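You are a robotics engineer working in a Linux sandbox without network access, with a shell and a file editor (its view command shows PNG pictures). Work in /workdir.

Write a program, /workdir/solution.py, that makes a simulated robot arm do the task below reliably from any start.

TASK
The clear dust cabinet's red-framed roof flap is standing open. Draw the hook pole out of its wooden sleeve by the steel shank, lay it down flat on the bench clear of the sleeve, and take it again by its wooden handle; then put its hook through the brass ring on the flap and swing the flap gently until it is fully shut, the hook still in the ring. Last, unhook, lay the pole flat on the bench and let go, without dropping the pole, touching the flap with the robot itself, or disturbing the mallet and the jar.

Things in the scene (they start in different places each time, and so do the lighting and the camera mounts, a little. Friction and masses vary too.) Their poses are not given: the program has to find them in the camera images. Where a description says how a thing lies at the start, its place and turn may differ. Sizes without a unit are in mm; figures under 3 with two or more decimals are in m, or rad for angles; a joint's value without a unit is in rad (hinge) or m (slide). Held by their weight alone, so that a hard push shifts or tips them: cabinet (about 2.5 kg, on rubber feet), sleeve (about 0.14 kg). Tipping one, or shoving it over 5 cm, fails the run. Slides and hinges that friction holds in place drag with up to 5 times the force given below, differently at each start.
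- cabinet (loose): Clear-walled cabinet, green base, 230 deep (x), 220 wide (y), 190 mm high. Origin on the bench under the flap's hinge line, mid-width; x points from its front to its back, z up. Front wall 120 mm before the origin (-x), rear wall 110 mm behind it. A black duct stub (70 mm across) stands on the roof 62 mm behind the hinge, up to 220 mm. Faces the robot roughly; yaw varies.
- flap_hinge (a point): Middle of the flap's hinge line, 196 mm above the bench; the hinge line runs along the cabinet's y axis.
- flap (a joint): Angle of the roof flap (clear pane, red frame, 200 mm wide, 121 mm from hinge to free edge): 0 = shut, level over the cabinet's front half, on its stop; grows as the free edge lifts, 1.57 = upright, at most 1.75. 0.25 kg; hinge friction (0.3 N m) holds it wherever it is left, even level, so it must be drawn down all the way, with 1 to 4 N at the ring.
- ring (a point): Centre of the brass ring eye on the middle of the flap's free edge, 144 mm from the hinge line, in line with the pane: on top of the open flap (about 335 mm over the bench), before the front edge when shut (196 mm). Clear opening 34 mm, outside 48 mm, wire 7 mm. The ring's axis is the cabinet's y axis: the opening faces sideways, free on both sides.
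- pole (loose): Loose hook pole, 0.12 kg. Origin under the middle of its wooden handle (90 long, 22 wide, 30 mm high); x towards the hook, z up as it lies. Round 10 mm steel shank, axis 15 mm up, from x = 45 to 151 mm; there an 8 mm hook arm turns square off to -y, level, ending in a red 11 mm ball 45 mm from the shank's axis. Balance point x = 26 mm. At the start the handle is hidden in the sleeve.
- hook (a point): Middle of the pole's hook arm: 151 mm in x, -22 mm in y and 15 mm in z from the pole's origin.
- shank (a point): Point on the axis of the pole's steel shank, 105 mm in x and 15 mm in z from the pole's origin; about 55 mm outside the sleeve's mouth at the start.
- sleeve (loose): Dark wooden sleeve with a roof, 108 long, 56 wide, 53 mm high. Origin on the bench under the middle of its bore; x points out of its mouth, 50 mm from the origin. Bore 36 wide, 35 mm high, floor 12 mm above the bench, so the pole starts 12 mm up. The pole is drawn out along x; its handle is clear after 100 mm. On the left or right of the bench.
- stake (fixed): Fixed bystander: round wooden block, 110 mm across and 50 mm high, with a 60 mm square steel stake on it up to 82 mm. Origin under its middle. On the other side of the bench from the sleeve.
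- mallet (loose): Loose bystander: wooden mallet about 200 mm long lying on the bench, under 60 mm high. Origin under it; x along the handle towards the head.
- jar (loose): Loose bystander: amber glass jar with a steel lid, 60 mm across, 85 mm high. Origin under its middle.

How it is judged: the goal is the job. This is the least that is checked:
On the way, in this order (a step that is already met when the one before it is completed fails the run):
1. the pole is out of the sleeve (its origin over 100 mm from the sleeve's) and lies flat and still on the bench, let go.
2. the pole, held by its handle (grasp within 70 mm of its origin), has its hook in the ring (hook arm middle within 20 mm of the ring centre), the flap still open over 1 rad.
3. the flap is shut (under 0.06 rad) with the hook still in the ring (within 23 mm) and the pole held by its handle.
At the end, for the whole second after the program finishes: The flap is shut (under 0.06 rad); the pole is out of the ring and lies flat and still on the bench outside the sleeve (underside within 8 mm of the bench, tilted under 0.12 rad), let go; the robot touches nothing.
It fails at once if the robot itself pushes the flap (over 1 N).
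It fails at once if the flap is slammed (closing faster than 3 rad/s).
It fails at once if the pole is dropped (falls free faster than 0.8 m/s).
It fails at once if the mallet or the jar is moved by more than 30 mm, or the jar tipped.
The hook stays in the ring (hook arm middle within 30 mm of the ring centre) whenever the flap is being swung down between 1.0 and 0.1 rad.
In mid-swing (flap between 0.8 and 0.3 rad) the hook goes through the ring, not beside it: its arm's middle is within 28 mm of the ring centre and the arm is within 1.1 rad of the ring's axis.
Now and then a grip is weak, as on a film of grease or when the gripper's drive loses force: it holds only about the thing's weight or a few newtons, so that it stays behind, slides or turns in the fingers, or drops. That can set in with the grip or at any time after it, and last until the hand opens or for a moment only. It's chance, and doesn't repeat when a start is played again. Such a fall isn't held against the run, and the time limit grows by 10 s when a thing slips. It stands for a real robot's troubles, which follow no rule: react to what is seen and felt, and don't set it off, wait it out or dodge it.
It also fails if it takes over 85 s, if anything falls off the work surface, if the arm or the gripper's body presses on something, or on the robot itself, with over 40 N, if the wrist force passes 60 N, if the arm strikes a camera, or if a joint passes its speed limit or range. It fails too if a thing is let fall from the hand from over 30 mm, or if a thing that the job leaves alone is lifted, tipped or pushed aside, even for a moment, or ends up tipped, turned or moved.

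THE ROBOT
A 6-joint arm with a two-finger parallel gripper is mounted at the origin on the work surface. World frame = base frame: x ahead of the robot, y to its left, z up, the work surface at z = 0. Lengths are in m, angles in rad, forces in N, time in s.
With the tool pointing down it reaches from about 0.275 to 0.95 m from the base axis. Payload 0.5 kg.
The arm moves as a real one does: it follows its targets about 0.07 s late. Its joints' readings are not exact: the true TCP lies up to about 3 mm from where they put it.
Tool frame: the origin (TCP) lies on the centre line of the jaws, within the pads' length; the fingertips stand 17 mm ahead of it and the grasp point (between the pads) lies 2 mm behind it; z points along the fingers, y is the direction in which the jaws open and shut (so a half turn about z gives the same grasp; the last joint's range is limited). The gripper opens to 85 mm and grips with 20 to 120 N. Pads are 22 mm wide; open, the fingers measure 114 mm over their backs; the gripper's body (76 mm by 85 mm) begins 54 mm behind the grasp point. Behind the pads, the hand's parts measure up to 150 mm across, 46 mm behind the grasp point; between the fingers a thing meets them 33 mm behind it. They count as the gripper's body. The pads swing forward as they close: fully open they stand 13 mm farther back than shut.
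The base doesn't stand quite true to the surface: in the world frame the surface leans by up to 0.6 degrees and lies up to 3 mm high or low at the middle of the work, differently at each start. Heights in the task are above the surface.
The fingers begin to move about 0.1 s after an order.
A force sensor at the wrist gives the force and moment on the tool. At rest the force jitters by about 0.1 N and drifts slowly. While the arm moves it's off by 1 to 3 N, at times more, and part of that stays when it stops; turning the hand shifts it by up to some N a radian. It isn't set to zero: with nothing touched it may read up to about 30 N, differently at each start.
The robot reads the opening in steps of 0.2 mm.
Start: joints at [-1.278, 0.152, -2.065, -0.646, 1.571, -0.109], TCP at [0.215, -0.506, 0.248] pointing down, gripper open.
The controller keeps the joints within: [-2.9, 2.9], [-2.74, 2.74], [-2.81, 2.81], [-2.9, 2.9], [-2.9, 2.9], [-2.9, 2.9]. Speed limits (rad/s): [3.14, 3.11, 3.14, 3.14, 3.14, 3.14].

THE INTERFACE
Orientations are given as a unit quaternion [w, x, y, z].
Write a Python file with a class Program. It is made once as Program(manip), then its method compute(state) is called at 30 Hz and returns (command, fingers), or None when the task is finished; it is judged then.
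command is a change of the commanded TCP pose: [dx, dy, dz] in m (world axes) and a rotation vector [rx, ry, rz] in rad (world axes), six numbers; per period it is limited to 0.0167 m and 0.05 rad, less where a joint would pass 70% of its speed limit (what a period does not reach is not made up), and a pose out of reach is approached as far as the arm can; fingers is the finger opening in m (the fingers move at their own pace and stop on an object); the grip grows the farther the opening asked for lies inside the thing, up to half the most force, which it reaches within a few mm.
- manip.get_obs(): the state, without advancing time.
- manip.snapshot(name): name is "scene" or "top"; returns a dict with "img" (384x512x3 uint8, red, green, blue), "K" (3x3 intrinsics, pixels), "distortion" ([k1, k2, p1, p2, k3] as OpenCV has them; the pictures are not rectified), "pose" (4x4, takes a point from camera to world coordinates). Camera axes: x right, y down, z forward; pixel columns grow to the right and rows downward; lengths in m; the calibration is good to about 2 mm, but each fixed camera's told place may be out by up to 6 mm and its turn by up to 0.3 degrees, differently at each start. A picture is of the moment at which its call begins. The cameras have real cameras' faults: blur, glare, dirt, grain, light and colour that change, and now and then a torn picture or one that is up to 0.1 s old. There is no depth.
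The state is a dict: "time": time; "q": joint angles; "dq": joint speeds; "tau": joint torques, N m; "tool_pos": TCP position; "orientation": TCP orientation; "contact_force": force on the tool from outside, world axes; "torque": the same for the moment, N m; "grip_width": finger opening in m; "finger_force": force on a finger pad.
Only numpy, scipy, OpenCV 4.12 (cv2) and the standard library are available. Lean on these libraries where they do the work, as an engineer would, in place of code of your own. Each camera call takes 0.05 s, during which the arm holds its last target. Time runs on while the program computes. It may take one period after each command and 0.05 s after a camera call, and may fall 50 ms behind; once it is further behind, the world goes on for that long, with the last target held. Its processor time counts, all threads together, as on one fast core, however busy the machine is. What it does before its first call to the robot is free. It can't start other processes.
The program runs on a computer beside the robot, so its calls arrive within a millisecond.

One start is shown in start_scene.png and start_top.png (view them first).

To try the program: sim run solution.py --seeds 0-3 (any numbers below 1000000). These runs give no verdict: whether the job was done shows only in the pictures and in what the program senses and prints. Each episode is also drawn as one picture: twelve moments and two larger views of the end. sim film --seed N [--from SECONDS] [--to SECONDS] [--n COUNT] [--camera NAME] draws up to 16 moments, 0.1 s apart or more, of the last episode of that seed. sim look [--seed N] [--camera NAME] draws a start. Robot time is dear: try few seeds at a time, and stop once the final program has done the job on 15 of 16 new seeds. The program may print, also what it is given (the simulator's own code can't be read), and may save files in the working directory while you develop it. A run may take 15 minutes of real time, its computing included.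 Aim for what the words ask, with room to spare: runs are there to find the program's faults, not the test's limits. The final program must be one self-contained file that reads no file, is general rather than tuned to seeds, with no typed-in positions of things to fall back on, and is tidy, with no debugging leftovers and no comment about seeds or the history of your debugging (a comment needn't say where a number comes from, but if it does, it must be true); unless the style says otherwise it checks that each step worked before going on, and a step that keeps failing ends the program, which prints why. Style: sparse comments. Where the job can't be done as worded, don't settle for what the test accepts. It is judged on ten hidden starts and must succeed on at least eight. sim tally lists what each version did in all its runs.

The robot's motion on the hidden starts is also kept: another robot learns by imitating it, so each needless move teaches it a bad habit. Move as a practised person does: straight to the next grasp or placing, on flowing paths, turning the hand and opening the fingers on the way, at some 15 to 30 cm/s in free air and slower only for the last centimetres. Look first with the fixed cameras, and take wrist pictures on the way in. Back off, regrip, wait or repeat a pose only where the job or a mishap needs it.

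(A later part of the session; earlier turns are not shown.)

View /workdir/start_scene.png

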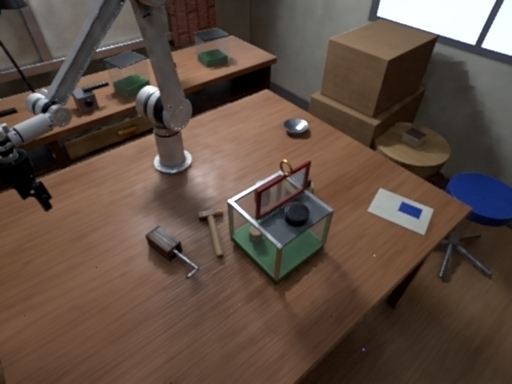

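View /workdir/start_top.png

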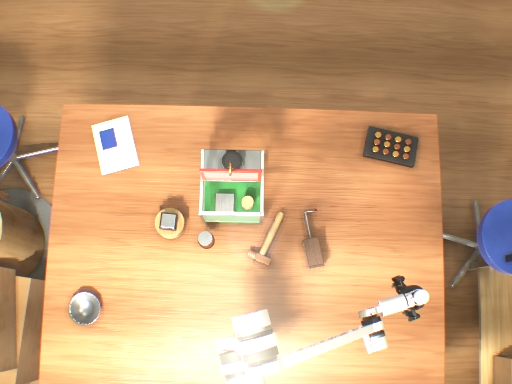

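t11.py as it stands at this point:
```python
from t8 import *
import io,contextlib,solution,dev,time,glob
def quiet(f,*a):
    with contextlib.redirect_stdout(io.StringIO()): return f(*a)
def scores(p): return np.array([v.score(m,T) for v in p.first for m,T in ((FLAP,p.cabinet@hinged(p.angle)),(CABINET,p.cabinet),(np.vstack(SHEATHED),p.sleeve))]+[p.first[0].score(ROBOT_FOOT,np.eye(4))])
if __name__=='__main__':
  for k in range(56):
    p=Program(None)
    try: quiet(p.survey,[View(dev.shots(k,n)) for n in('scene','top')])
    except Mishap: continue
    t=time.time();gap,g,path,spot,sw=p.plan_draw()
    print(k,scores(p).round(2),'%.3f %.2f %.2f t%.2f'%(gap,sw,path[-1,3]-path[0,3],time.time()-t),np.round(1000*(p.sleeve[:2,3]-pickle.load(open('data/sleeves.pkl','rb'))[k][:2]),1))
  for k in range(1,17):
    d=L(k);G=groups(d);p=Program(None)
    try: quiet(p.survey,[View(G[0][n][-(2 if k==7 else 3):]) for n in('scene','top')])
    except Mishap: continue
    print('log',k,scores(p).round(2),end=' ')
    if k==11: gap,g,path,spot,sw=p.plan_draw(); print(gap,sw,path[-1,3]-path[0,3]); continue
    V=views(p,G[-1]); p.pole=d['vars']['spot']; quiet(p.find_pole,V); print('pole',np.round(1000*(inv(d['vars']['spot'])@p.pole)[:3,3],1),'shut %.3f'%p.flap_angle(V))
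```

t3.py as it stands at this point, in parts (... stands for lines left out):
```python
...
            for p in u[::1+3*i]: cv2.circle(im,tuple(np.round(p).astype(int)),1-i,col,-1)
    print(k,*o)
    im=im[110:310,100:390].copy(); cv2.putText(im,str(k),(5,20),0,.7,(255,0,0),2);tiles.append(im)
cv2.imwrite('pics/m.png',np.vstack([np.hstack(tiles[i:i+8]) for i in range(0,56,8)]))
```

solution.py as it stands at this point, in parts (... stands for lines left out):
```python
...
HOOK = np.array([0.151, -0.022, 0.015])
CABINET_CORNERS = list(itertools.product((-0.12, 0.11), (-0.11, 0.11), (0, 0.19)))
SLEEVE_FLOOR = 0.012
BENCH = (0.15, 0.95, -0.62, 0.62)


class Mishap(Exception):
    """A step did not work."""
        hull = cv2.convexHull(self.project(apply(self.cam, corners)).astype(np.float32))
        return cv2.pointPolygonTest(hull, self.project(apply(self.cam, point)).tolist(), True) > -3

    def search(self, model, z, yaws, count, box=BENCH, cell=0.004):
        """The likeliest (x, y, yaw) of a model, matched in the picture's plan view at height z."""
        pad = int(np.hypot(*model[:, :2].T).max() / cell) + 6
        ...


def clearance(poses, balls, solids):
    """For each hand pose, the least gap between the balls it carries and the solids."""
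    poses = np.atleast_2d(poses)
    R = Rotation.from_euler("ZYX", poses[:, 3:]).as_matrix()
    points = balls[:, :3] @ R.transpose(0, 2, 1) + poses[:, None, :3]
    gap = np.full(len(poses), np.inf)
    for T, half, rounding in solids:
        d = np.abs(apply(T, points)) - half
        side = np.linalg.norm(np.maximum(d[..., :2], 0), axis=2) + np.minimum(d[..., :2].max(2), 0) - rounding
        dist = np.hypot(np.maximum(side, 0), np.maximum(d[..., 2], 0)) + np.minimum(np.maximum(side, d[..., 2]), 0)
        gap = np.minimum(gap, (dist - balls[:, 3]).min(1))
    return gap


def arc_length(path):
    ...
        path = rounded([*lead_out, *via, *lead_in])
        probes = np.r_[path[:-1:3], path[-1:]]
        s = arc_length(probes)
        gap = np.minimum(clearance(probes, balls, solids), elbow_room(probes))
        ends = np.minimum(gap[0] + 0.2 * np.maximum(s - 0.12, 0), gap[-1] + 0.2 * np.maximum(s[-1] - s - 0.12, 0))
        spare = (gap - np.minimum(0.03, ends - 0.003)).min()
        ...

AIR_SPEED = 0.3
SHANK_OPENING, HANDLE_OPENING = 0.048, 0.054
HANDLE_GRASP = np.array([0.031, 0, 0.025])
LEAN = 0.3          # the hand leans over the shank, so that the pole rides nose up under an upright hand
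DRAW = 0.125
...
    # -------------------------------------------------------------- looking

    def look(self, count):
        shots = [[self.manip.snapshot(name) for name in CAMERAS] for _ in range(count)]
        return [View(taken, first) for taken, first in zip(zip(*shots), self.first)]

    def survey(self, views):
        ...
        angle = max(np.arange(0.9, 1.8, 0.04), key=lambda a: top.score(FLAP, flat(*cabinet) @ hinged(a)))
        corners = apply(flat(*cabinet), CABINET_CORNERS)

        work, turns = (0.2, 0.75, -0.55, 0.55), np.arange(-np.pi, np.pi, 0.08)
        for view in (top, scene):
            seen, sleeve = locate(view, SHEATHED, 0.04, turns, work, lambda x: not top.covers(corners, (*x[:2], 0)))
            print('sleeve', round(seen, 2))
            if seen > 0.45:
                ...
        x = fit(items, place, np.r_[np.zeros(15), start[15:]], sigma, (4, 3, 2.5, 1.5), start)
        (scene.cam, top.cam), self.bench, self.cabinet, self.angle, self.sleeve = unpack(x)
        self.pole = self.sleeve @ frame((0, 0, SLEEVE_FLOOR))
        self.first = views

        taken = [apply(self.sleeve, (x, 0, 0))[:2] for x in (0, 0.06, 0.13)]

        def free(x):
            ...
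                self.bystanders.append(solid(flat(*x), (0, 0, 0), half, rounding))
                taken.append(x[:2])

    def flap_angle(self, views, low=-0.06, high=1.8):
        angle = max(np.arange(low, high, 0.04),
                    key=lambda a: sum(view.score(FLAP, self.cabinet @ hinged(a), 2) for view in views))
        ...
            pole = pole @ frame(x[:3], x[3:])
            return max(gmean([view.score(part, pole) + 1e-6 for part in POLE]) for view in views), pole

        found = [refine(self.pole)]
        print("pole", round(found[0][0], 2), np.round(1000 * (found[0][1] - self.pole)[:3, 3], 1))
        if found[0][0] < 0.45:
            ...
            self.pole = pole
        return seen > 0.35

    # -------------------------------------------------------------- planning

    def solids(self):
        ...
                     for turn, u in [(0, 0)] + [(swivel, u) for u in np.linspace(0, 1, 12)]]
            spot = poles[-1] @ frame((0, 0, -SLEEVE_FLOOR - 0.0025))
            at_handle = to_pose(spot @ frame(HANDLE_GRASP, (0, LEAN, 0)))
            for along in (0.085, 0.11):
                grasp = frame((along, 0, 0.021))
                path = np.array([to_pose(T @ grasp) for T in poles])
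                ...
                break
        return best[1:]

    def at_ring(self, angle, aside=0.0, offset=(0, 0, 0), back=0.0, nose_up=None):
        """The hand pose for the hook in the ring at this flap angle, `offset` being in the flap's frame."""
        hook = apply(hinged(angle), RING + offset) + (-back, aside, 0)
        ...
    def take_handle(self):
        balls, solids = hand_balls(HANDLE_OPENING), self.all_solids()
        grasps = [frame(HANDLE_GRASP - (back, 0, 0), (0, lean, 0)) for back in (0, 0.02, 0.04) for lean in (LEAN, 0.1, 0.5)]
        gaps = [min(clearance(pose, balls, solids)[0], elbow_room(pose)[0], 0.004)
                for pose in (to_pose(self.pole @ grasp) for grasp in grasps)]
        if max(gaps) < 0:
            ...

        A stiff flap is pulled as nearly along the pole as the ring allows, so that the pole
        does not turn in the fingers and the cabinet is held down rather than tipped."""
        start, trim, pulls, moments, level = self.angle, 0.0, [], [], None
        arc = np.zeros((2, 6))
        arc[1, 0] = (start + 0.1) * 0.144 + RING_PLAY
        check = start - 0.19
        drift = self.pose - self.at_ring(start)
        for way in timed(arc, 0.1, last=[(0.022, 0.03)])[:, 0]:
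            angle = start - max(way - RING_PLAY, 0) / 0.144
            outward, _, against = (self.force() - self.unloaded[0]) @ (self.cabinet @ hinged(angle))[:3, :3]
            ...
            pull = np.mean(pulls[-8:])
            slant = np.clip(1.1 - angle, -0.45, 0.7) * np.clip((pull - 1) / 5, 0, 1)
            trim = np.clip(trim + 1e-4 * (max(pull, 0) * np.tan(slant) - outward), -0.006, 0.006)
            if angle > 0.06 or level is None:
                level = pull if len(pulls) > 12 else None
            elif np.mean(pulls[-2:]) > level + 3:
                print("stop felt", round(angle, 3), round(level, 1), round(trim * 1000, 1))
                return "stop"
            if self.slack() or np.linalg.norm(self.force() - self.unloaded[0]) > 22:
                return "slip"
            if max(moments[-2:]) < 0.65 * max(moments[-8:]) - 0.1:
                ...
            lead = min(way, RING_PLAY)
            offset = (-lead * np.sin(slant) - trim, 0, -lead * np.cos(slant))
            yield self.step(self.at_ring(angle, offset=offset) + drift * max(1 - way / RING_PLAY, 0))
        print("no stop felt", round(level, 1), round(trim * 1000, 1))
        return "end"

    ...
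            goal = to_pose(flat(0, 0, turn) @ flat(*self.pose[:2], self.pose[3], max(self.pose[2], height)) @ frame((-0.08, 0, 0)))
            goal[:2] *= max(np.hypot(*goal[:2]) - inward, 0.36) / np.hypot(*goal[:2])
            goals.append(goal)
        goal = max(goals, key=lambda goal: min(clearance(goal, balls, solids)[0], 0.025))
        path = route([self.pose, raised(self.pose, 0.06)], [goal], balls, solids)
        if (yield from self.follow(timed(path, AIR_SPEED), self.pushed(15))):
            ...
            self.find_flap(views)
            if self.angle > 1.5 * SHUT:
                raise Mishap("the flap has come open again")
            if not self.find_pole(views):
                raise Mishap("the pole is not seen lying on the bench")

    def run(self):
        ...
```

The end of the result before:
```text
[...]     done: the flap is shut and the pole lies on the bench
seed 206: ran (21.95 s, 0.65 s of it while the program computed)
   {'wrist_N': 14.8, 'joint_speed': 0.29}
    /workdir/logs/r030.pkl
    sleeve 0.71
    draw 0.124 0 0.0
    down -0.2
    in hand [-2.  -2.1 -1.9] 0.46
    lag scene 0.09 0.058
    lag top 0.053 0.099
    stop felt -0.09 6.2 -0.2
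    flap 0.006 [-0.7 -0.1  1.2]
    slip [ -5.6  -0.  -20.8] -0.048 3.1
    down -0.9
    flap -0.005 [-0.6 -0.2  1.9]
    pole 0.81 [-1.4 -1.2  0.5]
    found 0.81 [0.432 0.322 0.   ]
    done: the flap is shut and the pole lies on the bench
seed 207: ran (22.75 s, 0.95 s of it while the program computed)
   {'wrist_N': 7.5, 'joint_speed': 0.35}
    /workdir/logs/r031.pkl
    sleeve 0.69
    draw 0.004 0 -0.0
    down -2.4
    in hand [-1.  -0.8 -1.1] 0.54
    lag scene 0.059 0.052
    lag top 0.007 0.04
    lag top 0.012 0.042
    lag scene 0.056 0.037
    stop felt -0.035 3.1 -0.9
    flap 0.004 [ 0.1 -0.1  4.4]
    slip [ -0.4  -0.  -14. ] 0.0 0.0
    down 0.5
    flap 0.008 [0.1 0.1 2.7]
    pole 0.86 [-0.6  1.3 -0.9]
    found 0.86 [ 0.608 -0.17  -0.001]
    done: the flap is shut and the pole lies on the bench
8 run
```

```bash
cd /workdir; cat > t14.py <<'E'
from t11 import *
tiles=[]
for k in (22,31,28,-22,-24,-19):
    if k>0: p,G=quiet(prog,k); sh=G[0]['top']
    else: p=Program(None); quiet(p.survey,[View(dev.shots(-k,n)) for n in('scene','top')]); sh=dev.shots(-k,'top')
    gap,grasp,path,spot,sw=p.plan_draw(); h=to_pose(spot@frame(HANDLE_GRASP,(0,LEAN,0)))
    print(k,round(gap,3),grasp[0,3],sw)
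    for nm,P,B in(('path',path,p.laden(inv(grasp))),('start',path[0],hand_balls(SHANK_OPENING)),('end',[path[-1],h],hand_balls(HANDLE_OPENING))): print('  ',nm,np.array([clearance(P,B,[s]).min() for s in p.solids()]))
    top=p.first[1]; im=cv2.undistort(sh[0]['img'],top.K,sh[0]['distortion'])[...,::-1]; c=top.project(apply(top.cam@spot,(0,0,0))); f=5
    im=cv2.warpAffine(im,np.array([[f,0,300-f*c[0]],[0,f,300-f*c[1]]]),(600,600),flags=cv2.INTER_CUBIC)
    px=lambda P:np.round((top.project(apply(top.cam,P))-c)*f+300).astype(np.int32)
    for T,hf,r in p.bystanders: cv2.polylines(im,[px(apply(inv(T),[(sx*(hf[0]+r),sy*(hf[1]+r),hf[2]/2) for sx,sy in((1,1),(1,-1),(-1,-1),(-1,1))]))],True,(0,0,255))
    cv2.polylines(im,[px(apply(spot,[(-.045,0,.015),(.151,0,.015),(.151,-.045,.015)]))],False,(0,0,0),2); tiles.append(im)
cv2.imwrite('pics/z.png',np.vstack([np.hstack(tiles[:3]),np.hstack(tiles[3:])]))
P=[]
for k in (25,27,28,29,30,23):
    d=L(k); S=[s for s in d['st'] if 'pull' in s['ph']][-60:]; A=lambda k:np.array([s[k] for s in S]); R=d['vars']['cabinet'][:3,:3]; f0,m0=d['vars']['unloaded']
    P.append(panel(A('time'),np.c_[((A('contact_force')-f0)@R)[:,[0,1,2]],-5*((A('torque')-m0)@R)[:,1]],str(k),W=850,H=300))
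cv2.imwrite('pics/p.png',np.hstack([np.vstack(P[:3]),np.vstack(P[3:])]))
E
python3 t14.py
```

View /workdir/pics/z.png

View /workdir/pics/p.png

```text
22 0.002 0.085 0
   path [0.502 0.002 0.192 0.079 0.182 0.107 0.202]
   start [0.515 0.002 0.225 0.153 0.276 0.179 0.267]
   end [0.498 0.037 0.189 0.091 0.17  0.098 0.186]
31 0.004 0.11 0
   path [0.521 0.256 0.014 0.048 0.133 0.065 0.158]
   start [0.536 0.254 0.004 0.106 0.22  0.133 0.221]
   end [0.518 0.255 0.027 0.046 0.133 0.064 0.151]
28 0.016 0.085 -0.15
   path [0.468 0.223 0.016 0.12  0.227 0.137 0.232]
   start [0.465 0.22  0.016 0.154 0.29  0.18  0.257]
   end [0.516 0.272 0.018 0.125 0.22  0.143 0.237]
-22 0.004 0.085 0
   path [0.352 0.218 0.004 0.009 0.1   0.028 0.123]
   start [0.363 0.215 0.071 0.035 0.162 0.068 0.153]
   end [0.359 0.245 0.146 0.007 0.091 0.039 0.126]
-24 0.011 0.085 0
   path [0.498 0.011 0.219 0.028 0.15  0.056 0.145]
   start [0.512 0.011 0.217 0.082 0.24  0.147 0.203]
   end [0.503 0.057 0.244 0.027 0.138 0.044 0.137]
-19 0.013 0.085 0
   path [0.319 0.224 0.047 0.013 0.189 0.085 0.132]
   start [0.323 0.229 0.059 0.09  0.255 0.164 0.18 ]
   end [0.384 0.288 0.08  0.035 0.197 0.092 0.168]
```

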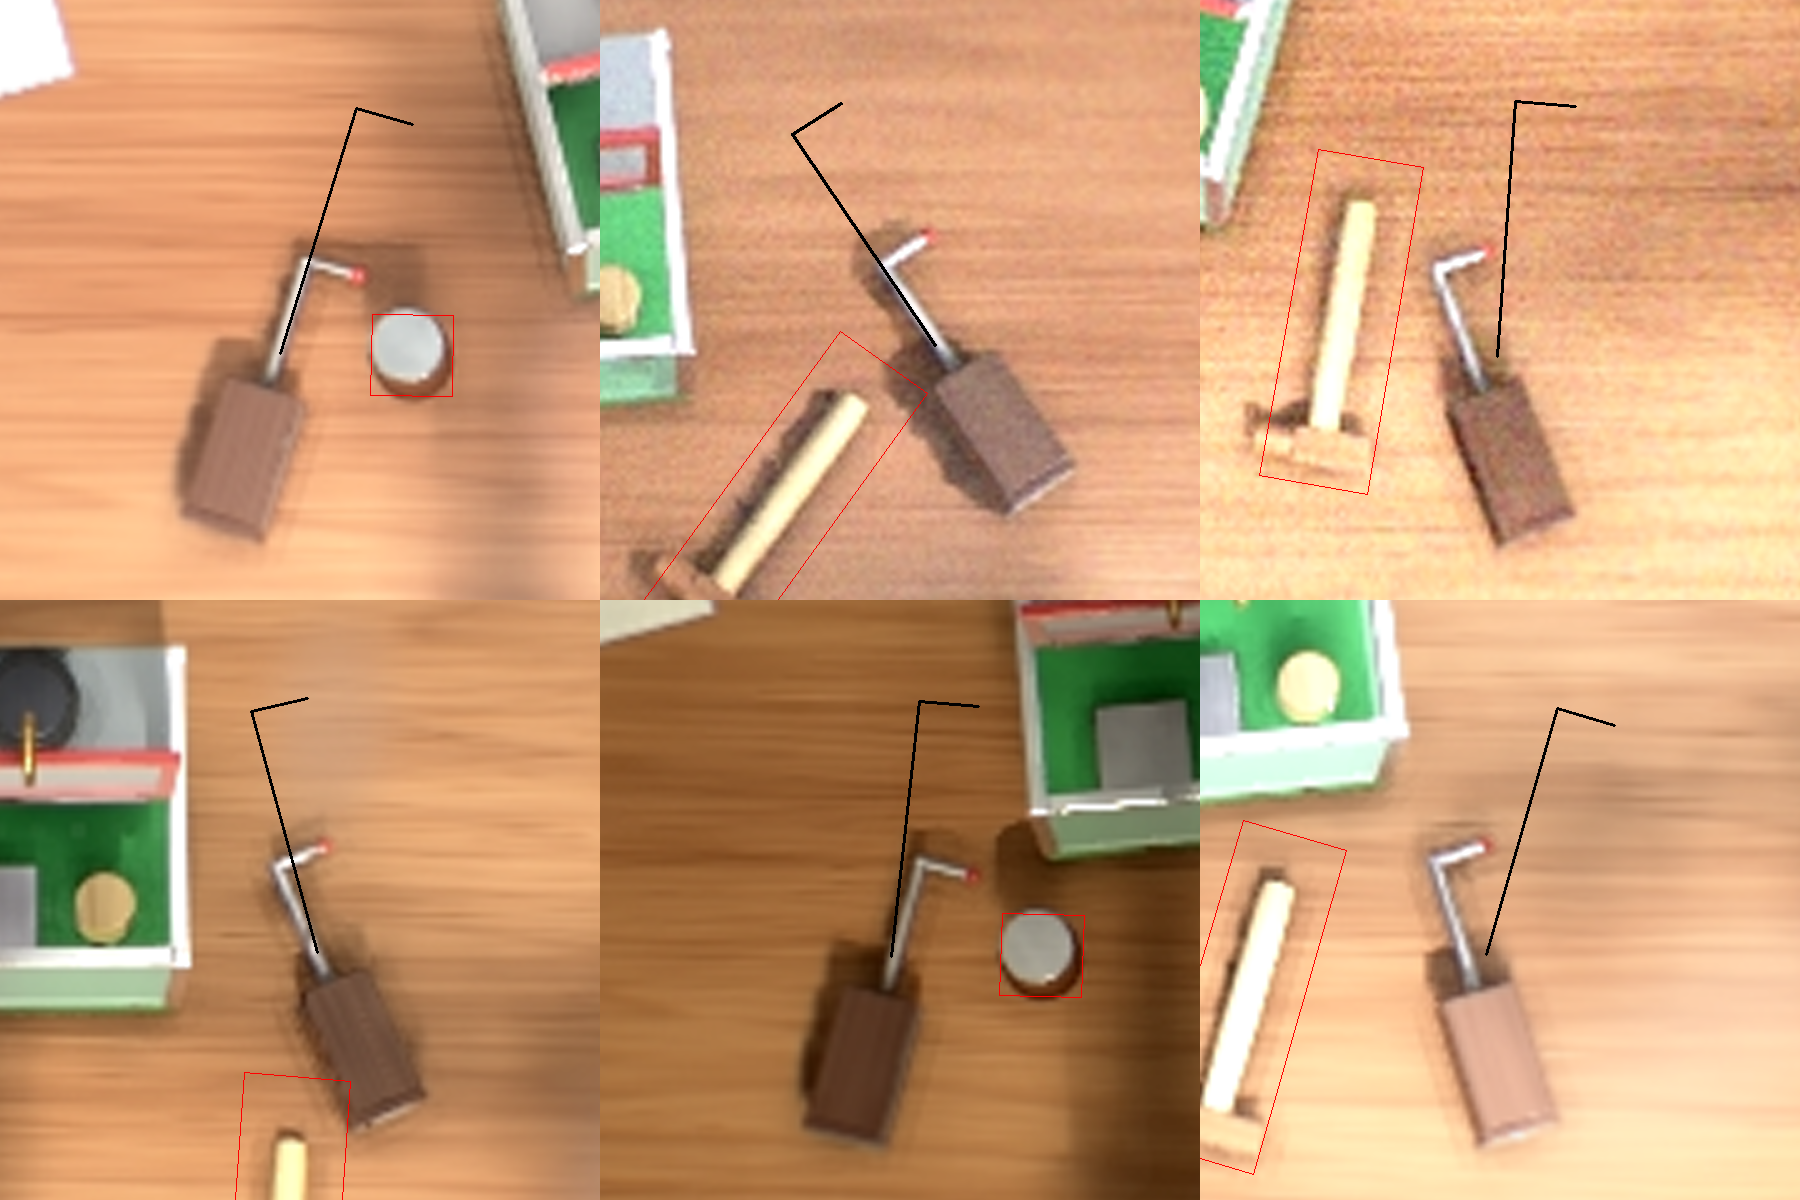

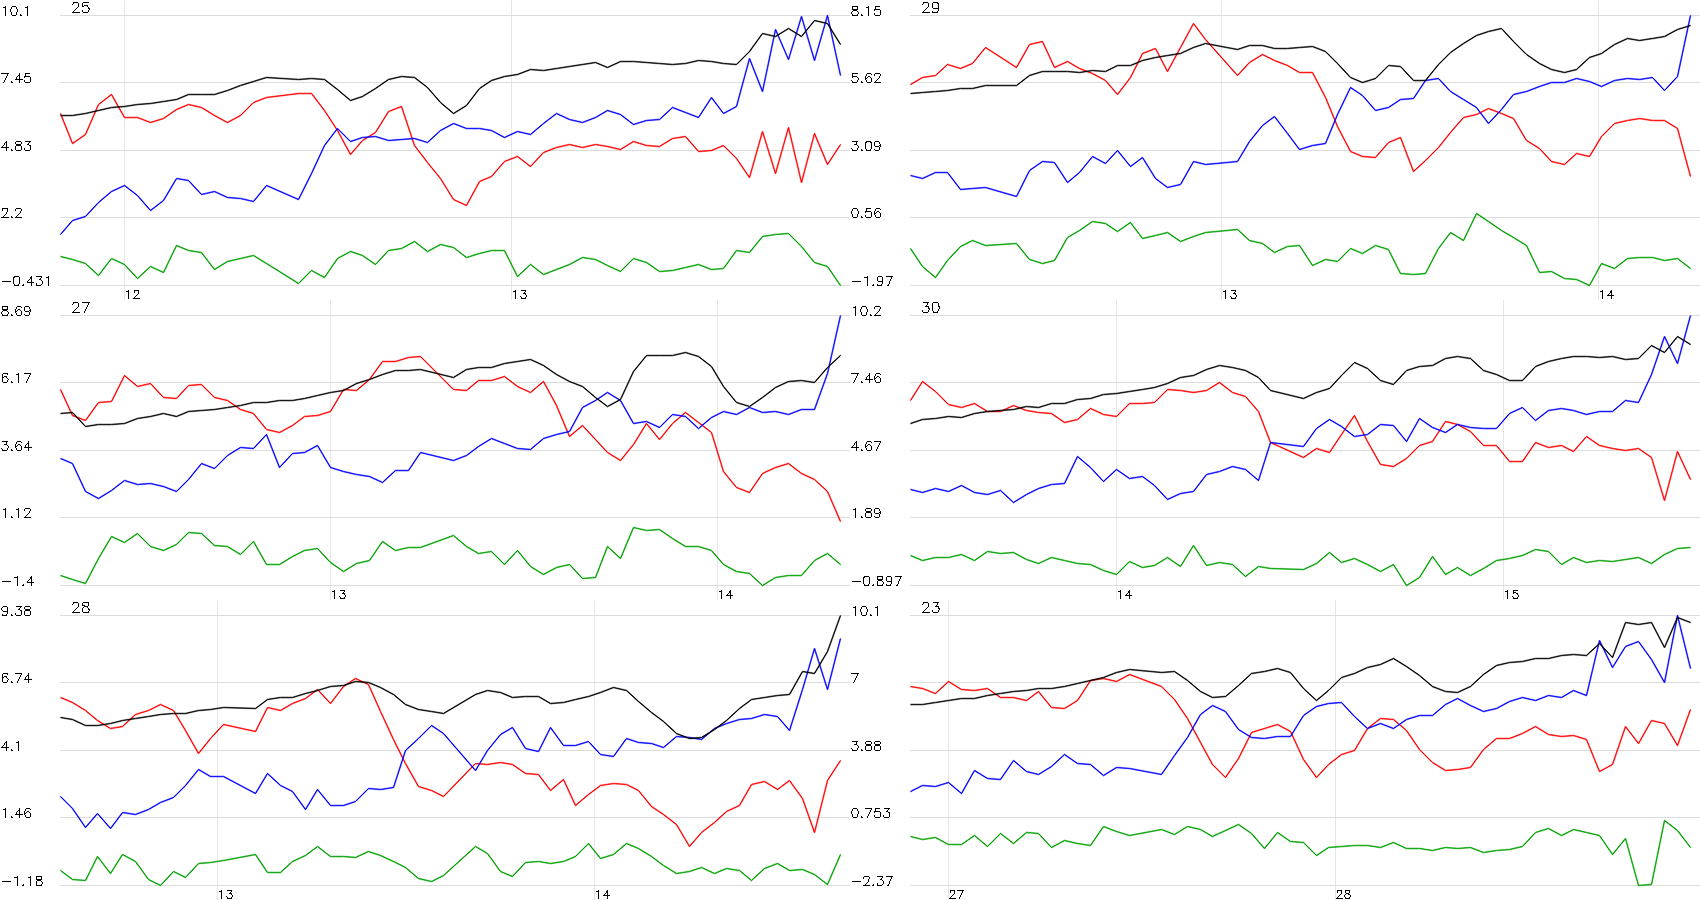

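```bash
cd /workdir; python3 - <<'E'
s=open('solution.py').read()
def rep(a,b):
    global s
    assert s.count(a)==1,(a,s.count(a)); s=s.replace(a,b)
def between(a,b,new):
    global s
    i=s.index(a); j=s.index(b,i); s=s[:i]+new+s[j:]
rep('"""For each hand pose, the least gap between the balls it carries and the solids."""','"""For each hand pose and each solid, the least gap to the balls that the hand carries."""')
rep("    gap = np.full(len(poses), np.inf)\n","    gaps = []\n")
rep("        gap = np.minimum(gap, (dist - balls[:, 3]).min(1))\n    return gap\n","        gaps.append((dist - balls[:, 3]).min(1))\n    return np.transpose(gaps)\n")
rep("clearance(probes, balls, solids),","clearance(probes, balls, solids).min(1),")
rep("clearance(pose, balls, solids)[0]","clearance(pose, balls, solids).min()")
rep("clearance(goal, balls, solids)[0]","clearance(goal, balls, solids).min()")
between("            for along in (0.085, 0.11):","    def at_ring",'''            for penalty, grasp in zip((0, 0.002, 0.004), SHANK_GRASPS):
                path = np.array([to_pose(T @ grasp) for T in poles])
                gaps = np.r_[clearance(path, self.laden(inv(grasp)), solids),
                             clearance(path[0], hand_balls(SHANK_OPENING), solids),
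                             clearance([path[-1], at_handle], hand_balls(HANDLE_OPENING), solids)].min(0)
                crowding = (np.maximum(0.025 - gaps, 0) ** 2).sum() / 0.015
                plans.append((crowding + 0.008 * abs(bend) + 0.03 * abs(swivel) + penalty, gaps.min(), grasp, path, spot, swivel))
            best = min(plans, key=lambda plan: plan[0])
            if best[1] > 0.02 or (bend == -0.6 and best[1] > 0.008):
                break
        return best[1:]

''')
rep("HANDLE_GRASP = ","SHANK_GRASPS = [frame((0.085, 0, 0.021)), frame((0.11, 0, 0.021)), frame((0.118, 0, 0.024), (0, 0.35, 0))]\nHANDLE_GRASP = ")
between("        taken = [apply","    def flap_angle",'''        self.find_bystanders(top, corners)

    def find_bystanders(self, top, cabinet_corners):
        taken = [apply(self.sleeve, (x, 0, 0))[:2] for x in (0, 0.06, 0.13)]

        def free(x):
            return not top.covers(cabinet_corners, (*x[:2], 0)) and np.hypot(*(np.array(taken) - x[:2]).T).min() > 0.05

        self.bystanders = []
        far_side = (*WORK[:2], WORK[2], 0) if self.sleeve[1, 3] > 0 else (*WORK[:2], 0, WORK[3])
        for model, z, box, least, height, radius in ((STAKE, 0.04, far_side, 0.3, 0.082, 0.055), (JAR, 0.085, WORK, 0.7, 0.085, 0.03)):
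            seen, x = locate(top, [model], z, [0], box, free)
            if seen > least:
                self.bystanders.append(solid(flat(*x), (0, 0, 0), (0, 0, height), radius))
                taken.append(x[:2])

        seen, x = locate(top, [MALLET], 0.015, np.arange(0, np.pi, 0.1), WORK, free)
        if seen > 0.5:
            # The head is at the end with more to see beside the handle; in doubt, both ends get one.
            self.bystanders.append(solid(flat(*x), (0, 0, 0), (0.09, 0, 0.035), 0.015))
            beside = np.array(list(itertools.product(np.arange(0.07, 0.13, 0.004), (-0.034, -0.026, 0.026, 0.034), [0.02])))
            ends = [flat(*x), flat(*x) @ flat(0, 0, np.pi)]
            busy = [top.sample(top.project(apply(top.cam @ end, beside))[None])[..., PALE].std() for end in ends]
            self.bystanders += [solid(end, (0.097, 0, 0), (0.027, 0.045, 0.05))
                                for end, b in zip(ends, busy) if b > 0.6 * max(busy)]

''')
rep("self.first = views\n\n","self.first = views\n")
rep('''        work, turns = (0.2, 0.75, -0.55, 0.55), np.arange(-np.pi, np.pi, 0.08)
''','''        turns = np.arange(-np.pi, np.pi, 0.08)
''')
rep("turns, work,","turns, WORK,")
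rep("BENCH = (0.15, 0.95, -0.62, 0.62)\n","BENCH = (0.15, 0.95, -0.62, 0.62)\nWORK = (0.2, 0.75, -0.55, 0.55)\n")
rep('''        shots = [[self.manip.snapshot(name) for name in CAMERAS] for _ in range(count)]
''','''        shots = [[self.manip.snapshot(name) for name in CAMERAS]]
        self.state = self.manip.get_obs()
        shots += [[self.manip.snapshot(name) for name in CAMERAS] for _ in range(count - 1)]
''')
rep("(start + 0.1) * 0.144","(start + 0.12) * 0.144")
rep("last=[(0.022, 0.03)]","last=[(0.025, 0.03)]")
between("            if angle > 0.06 or level","            if self.slack() or np",'''            if angle < 0.02 and len(pulls) > 18 and np.mean(pulls[-2:]) > np.mean(pulls[-13:-5]) + 2.3:
                print("stop felt", round(angle, 3), round(pull, 1), round(trim * 1000, 1))
                return "stop"
''')
rep("start, trim, pulls, moments, level = self.angle, 0.0, [], [], None","start, trim, pulls, moments = self.angle, 0.0, [], []")
rep('print("no stop felt", round(level, 1)','print("no stop felt", round(pull, 1)')
between("        found = [refine(self.pole)]","    # -------------------------------------------------------------- planning",'''        seen, pole = refine(self.pole)
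        print("pole", round(seen, 2), np.round(1000 * (pole - self.pole)[:3, 3], 1))
        if seen < 0.5:
            guesses = views[1].search(np.vstack(POLE), 0.015, np.arange(-np.pi, np.pi, 0.07), 10, BENCH)
            found = [refine(self.bench @ flat(*guess)) for guess in guesses
                     if not views[1].covers(apply(self.cabinet, CABINET_CORNERS), apply(flat(*guess), HOOK))]
            found += [refine(self.sleeve @ frame((out, 0, SLEEVE_FLOOR)), 0.06) for out in np.arange(0, 0.1, 0.012)]
            elsewhere = max(found, key=lambda f: f[0])
            print("found", round(elsewhere[0], 2), np.round(elsewhere[1][:3, 3], 3))
            if elsewhere[0] > 0.5:
                seen, pole = elsewhere
        if seen > 0.35:
            self.pole = pole
        return seen > 0.35

''')
rep("count, box=BENCH, cell","count, box, cell")
rep("if not self.find_pole(views):\n                raise Mishap(\"the pole is not seen","if not (self.find_pole(views) or self.find_pole(self.look(4))):\n                raise Mishap(\"the pole is not seen")
open('solution.py','w').write(s)
E
cat > t15.py <<'E'
from t11 import *
tiles=[]
for k in [-i for i in range(56) if i!=10]+[11,22,28,31,24,26,27,29,30]:
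    p=Program(None)
    if k>0: p,G=quiet(prog,k); sh=G[0]['top']
    else: quiet(p.survey,[View(dev.shots(-k,n)) for n in('scene','top')]); sh=dev.shots(-k,'top')
    t=time.time(); gap,grasp,path,spot,sw=p.plan_draw(); t=time.time()-t
    p.state=dev.load(0)['st']; p.pose=to_pose(p.hand()); goal=to_pose(p.pole@grasp)
    a=route([p.pose],[raised(goal, 0.11), goal], hand_balls(SHANK_OPENING),p.all_solids())
    G=frame(HANDLE_GRASP,(0,LEAN,0)); p.pose=h=to_pose(spot@G); p.grip=inv(G)
    b=route([p.pose,raised(p.pose, 0.12)], [*p.past_ring(h),p.at_ring(p.angle, STANDOFF,back=.035)],p.laden(p.grip),p.all_solids())
    cb=clearance(b,p.laden(p.grip),p.solids()).min(); p.angle=0
    c=route([p.at_ring(0, .042),p.at_ring(0,.066,back=.012),*p.past_ring(h)],[raised(h,.13),raised(h,.02)],p.laden(p.grip),p.all_solids())
    cl=[clearance(a,hand_balls(.048),p.solids()).min(),cb,clearance(c[12:],p.laden(p.grip),p.solids()).min()]
    if gap<.025 or sw or min(cl)<.015 or abs(path[-1,3]-path[0,3])>.01: print(k,'gap %.3f along %.3f sw %.2f turn %.2f t %.2f'%(gap,grasp[0,3],sw,path[-1,3]-path[0,3],t),np.array(cl))
    top=p.first[1]; im=cv2.undistort(sh[0]['img'],top.K,sh[0]['distortion'])[...,::-1].copy()
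    px=lambda P:np.round(top.project(apply(top.cam,P))).astype(np.int32)
    for T,hf,r in p.bystanders: cv2.polylines(im,[px(apply(inv(T),[(sx*(hf[0]+r),sy*(hf[1]+r),hf[2]/2) for sx,sy in((1,1),(1,-1),(-1,-1),(-1,1))]))],True,(0,0,255))
    cv2.polylines(im,[px(apply(spot,[(-.045,0,.015),(.151,0,.015),(.151,-.045,.015)]))],False,(0,0,0))
    im=im[125:305,110:380].copy(); cv2.putText(im,str(k),(5,20),0,.7,(255,0,0),2);tiles.append(im)
cv2.imwrite('pics/m.png',np.vstack([np.hstack(tiles[i:i+8]) for i in range(0,64,8)]))
E
export OMP_NUM_THREADS=1 OPENBLAS_NUM_THREADS=1; python3 t15.py
```

View /workdir/pics/m.png

```text
0 gap 0.028 along 0.085 sw 0.00 turn 0.30 t 0.03 [0.041 0.021 0.012]
-3 gap 0.015 along 0.110 sw 0.15 turn 0.45 t 0.22 [0.014 0.021 0.017]
-4 gap 0.033 along 0.110 sw 0.00 turn 0.00 t 0.01 [0.033 0.021 0.014]
-8 gap 0.076 along 0.085 sw 0.00 turn -0.00 t 0.01 [0.029 0.019 0.007]
-12 gap 0.043 along 0.085 sw 0.00 turn 0.00 t 0.01 [0.042 0.021 0.014]
-13 gap 0.056 along 0.085 sw 0.00 turn -0.00 t 0.01 [0.047 0.021 0.012]
-19 gap 0.013 along 0.085 sw 0.00 turn -0.60 t 0.09 [0.083 0.02  0.017]
-21 gap 0.020 along 0.085 sw 0.00 turn 0.00 t 0.05 [0.014 0.021 0.009]
-22 gap 0.022 along 0.085 sw 0.00 turn -0.45 t 0.07 [0.035 0.02  0.017]
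-24 gap 0.018 along 0.118 sw 0.00 turn 0.45 t 0.08 [0.017 0.021 0.011]
-25 gap 0.170 along 0.085 sw 0.00 turn 0.00 t 0.01 [0.052 0.021 0.014]
-26 gap 0.103 along 0.085 sw 0.00 turn 0.00 t 0.01 [0.157 0.02  0.015]
-29 gap 0.074 along 0.085 sw 0.00 turn 0.00 t 0.01 [0.036 0.021 0.012]
-30 gap 0.029 along 0.110 sw 0.00 turn 0.15 t 0.02 [0.028 0.021 0.022]
-32 gap 0.099 along 0.085 sw 0.00 turn -0.00 t 0.01 [0.045 0.021 0.009]
-33 gap 0.042 along 0.085 sw 0.00 turn 0.00 t 0.01 [0.055 0.021 0.011]
-37 gap 0.029 along 0.085 sw 0.00 turn 0.00 t 0.01 [0.031 0.017 0.005]
-40 gap 0.022 along 0.085 sw 0.00 turn -0.15 t 0.03 [0.059 0.02  0.017]
-44 gap 0.125 along 0.085 sw 0.00 turn -0.00 t 0.01 [0.065 0.021 0.014]
-45 gap 0.081 along 0.085 sw 0.00 turn 0.00 t 0.01 [0.073 0.021 0.007]
-46 gap 0.108 along 0.085 sw 0.00 turn -0.00 t 0.01 [0.065 0.018 0.012]
-51 gap 0.075 along 0.085 sw 0.00 turn 0.00 t 0.02 [0.052 0.021 0.008]
-52 gap 0.072 along 0.085 sw 0.00 turn -0.00 t 0.01 [0.046 0.021 0.008]
-55 gap 0.014 along 0.085 sw 0.00 turn 0.45 t 0.11 [0.038 0.021 0.01 ]
11 gap 0.023 along 0.085 sw -0.30 turn -0.90 t 0.48 [0.069 0.02  0.017]
22 gap 0.012 along 0.118 sw 0.00 turn 0.00 t 0.10 [0.011 0.021 0.01 ]
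28 gap 0.025 along 0.085 sw 0.00 turn -0.45 t 0.08 [0.032 0.019 0.017]
31 gap 0.005 along 0.118 sw 0.00 turn 0.00 t 0.90 [0.004 0.02  0.017]
27 gap 0.022 along 0.085 sw 0.00 turn 0.00 t 0.01 [0.044 0.02  0.017]
```

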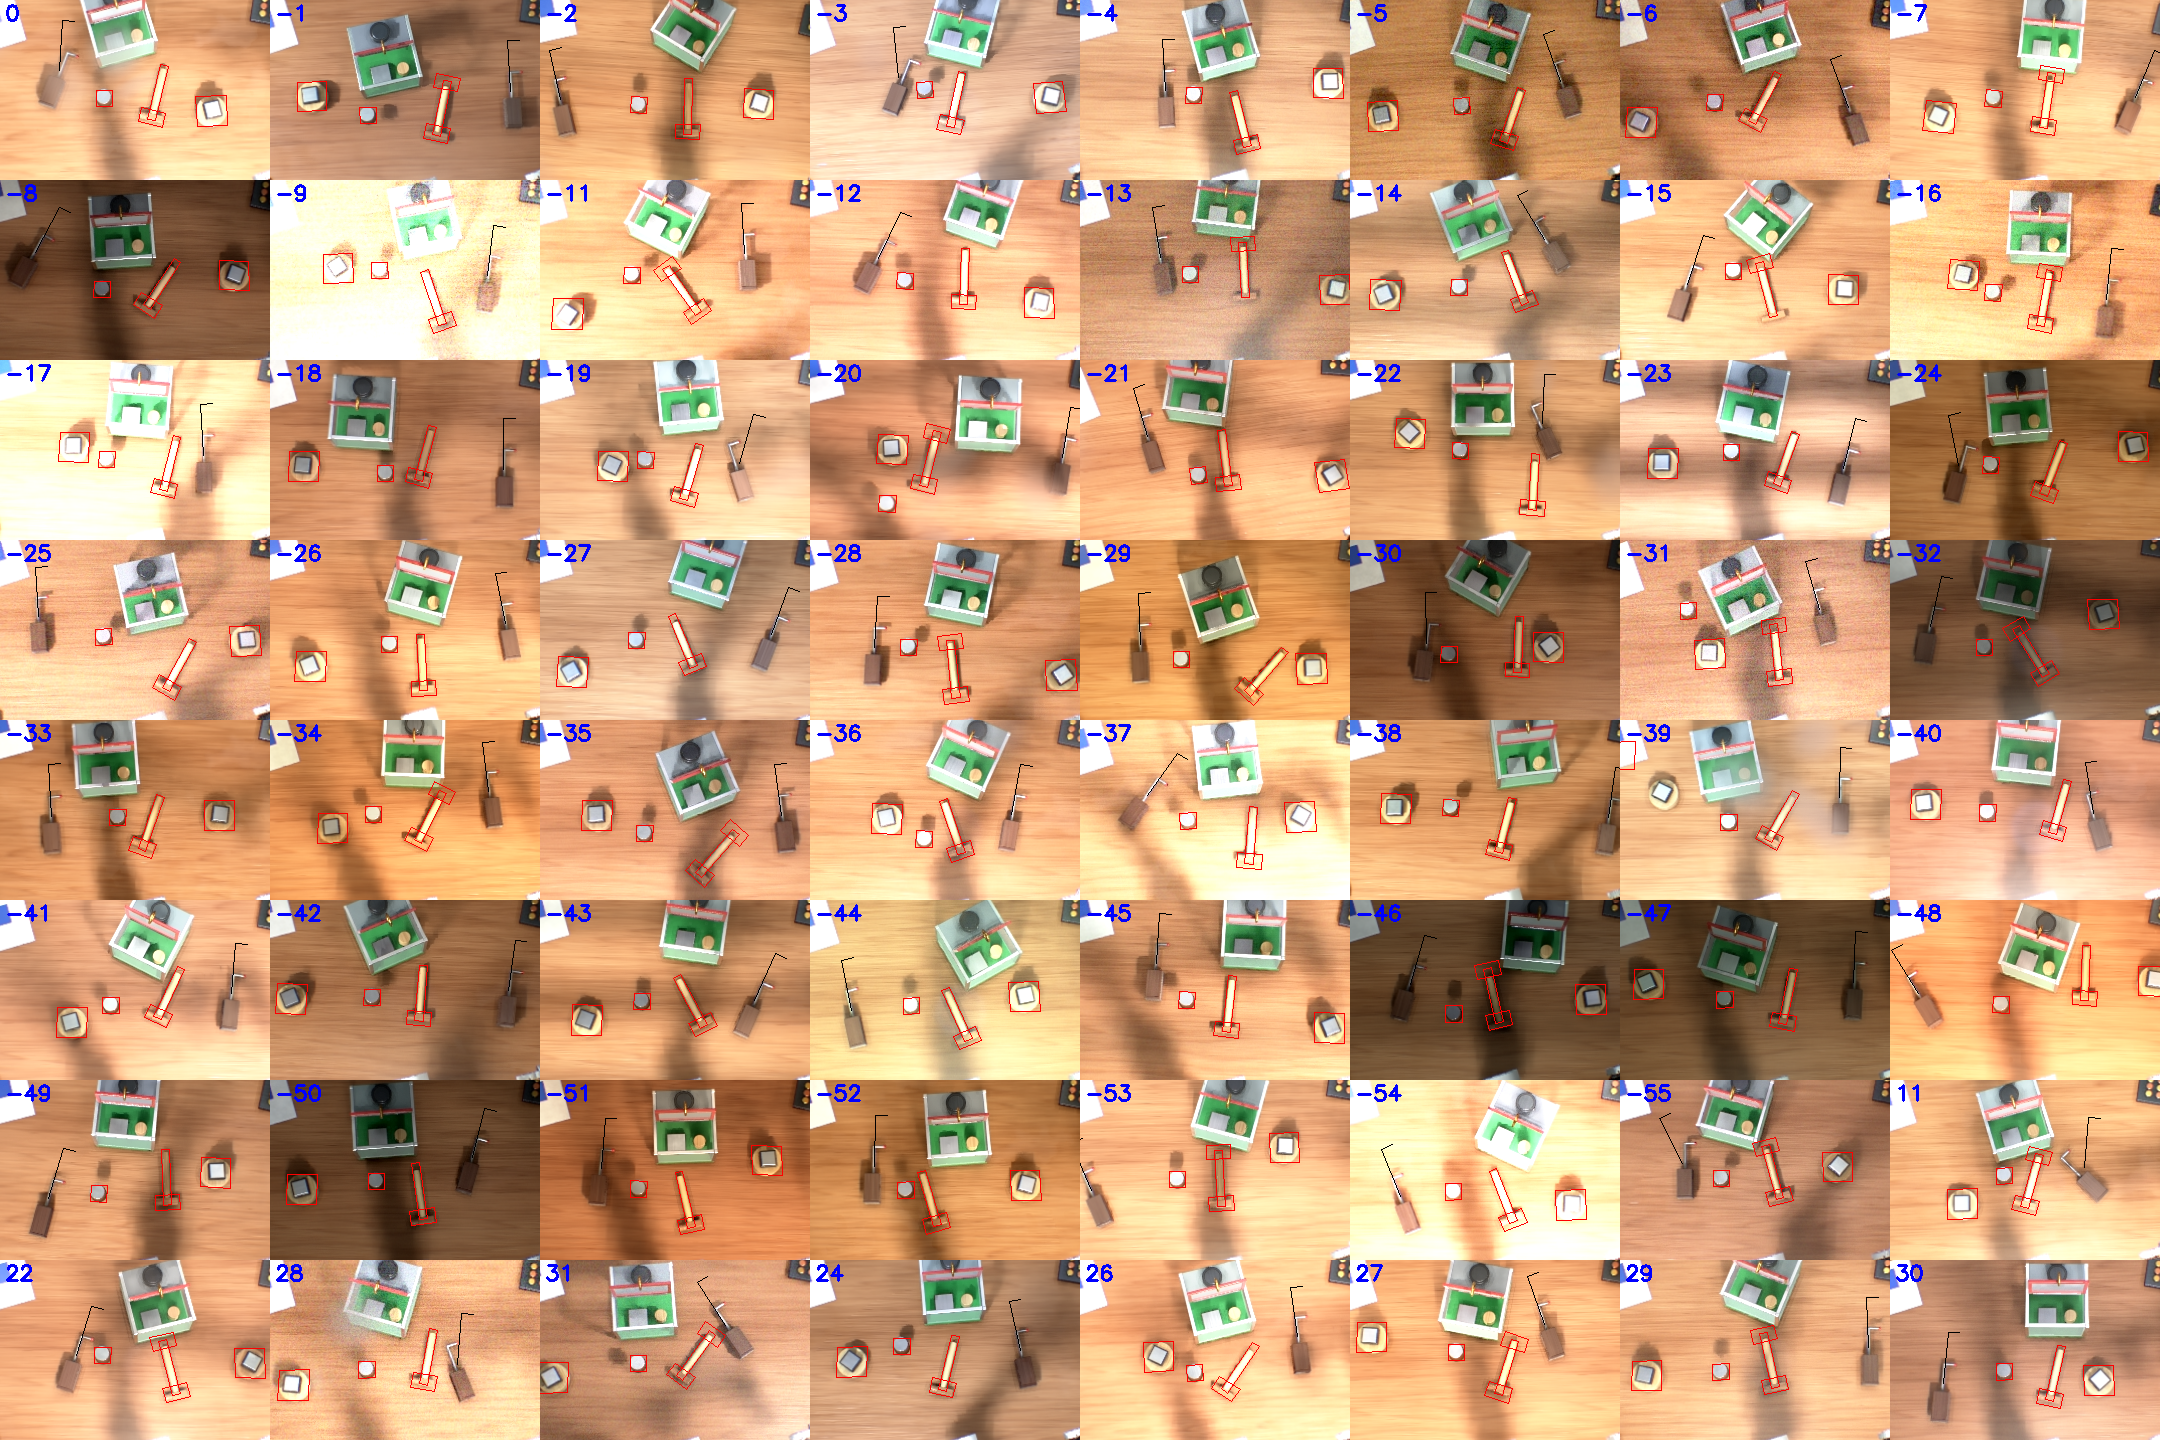

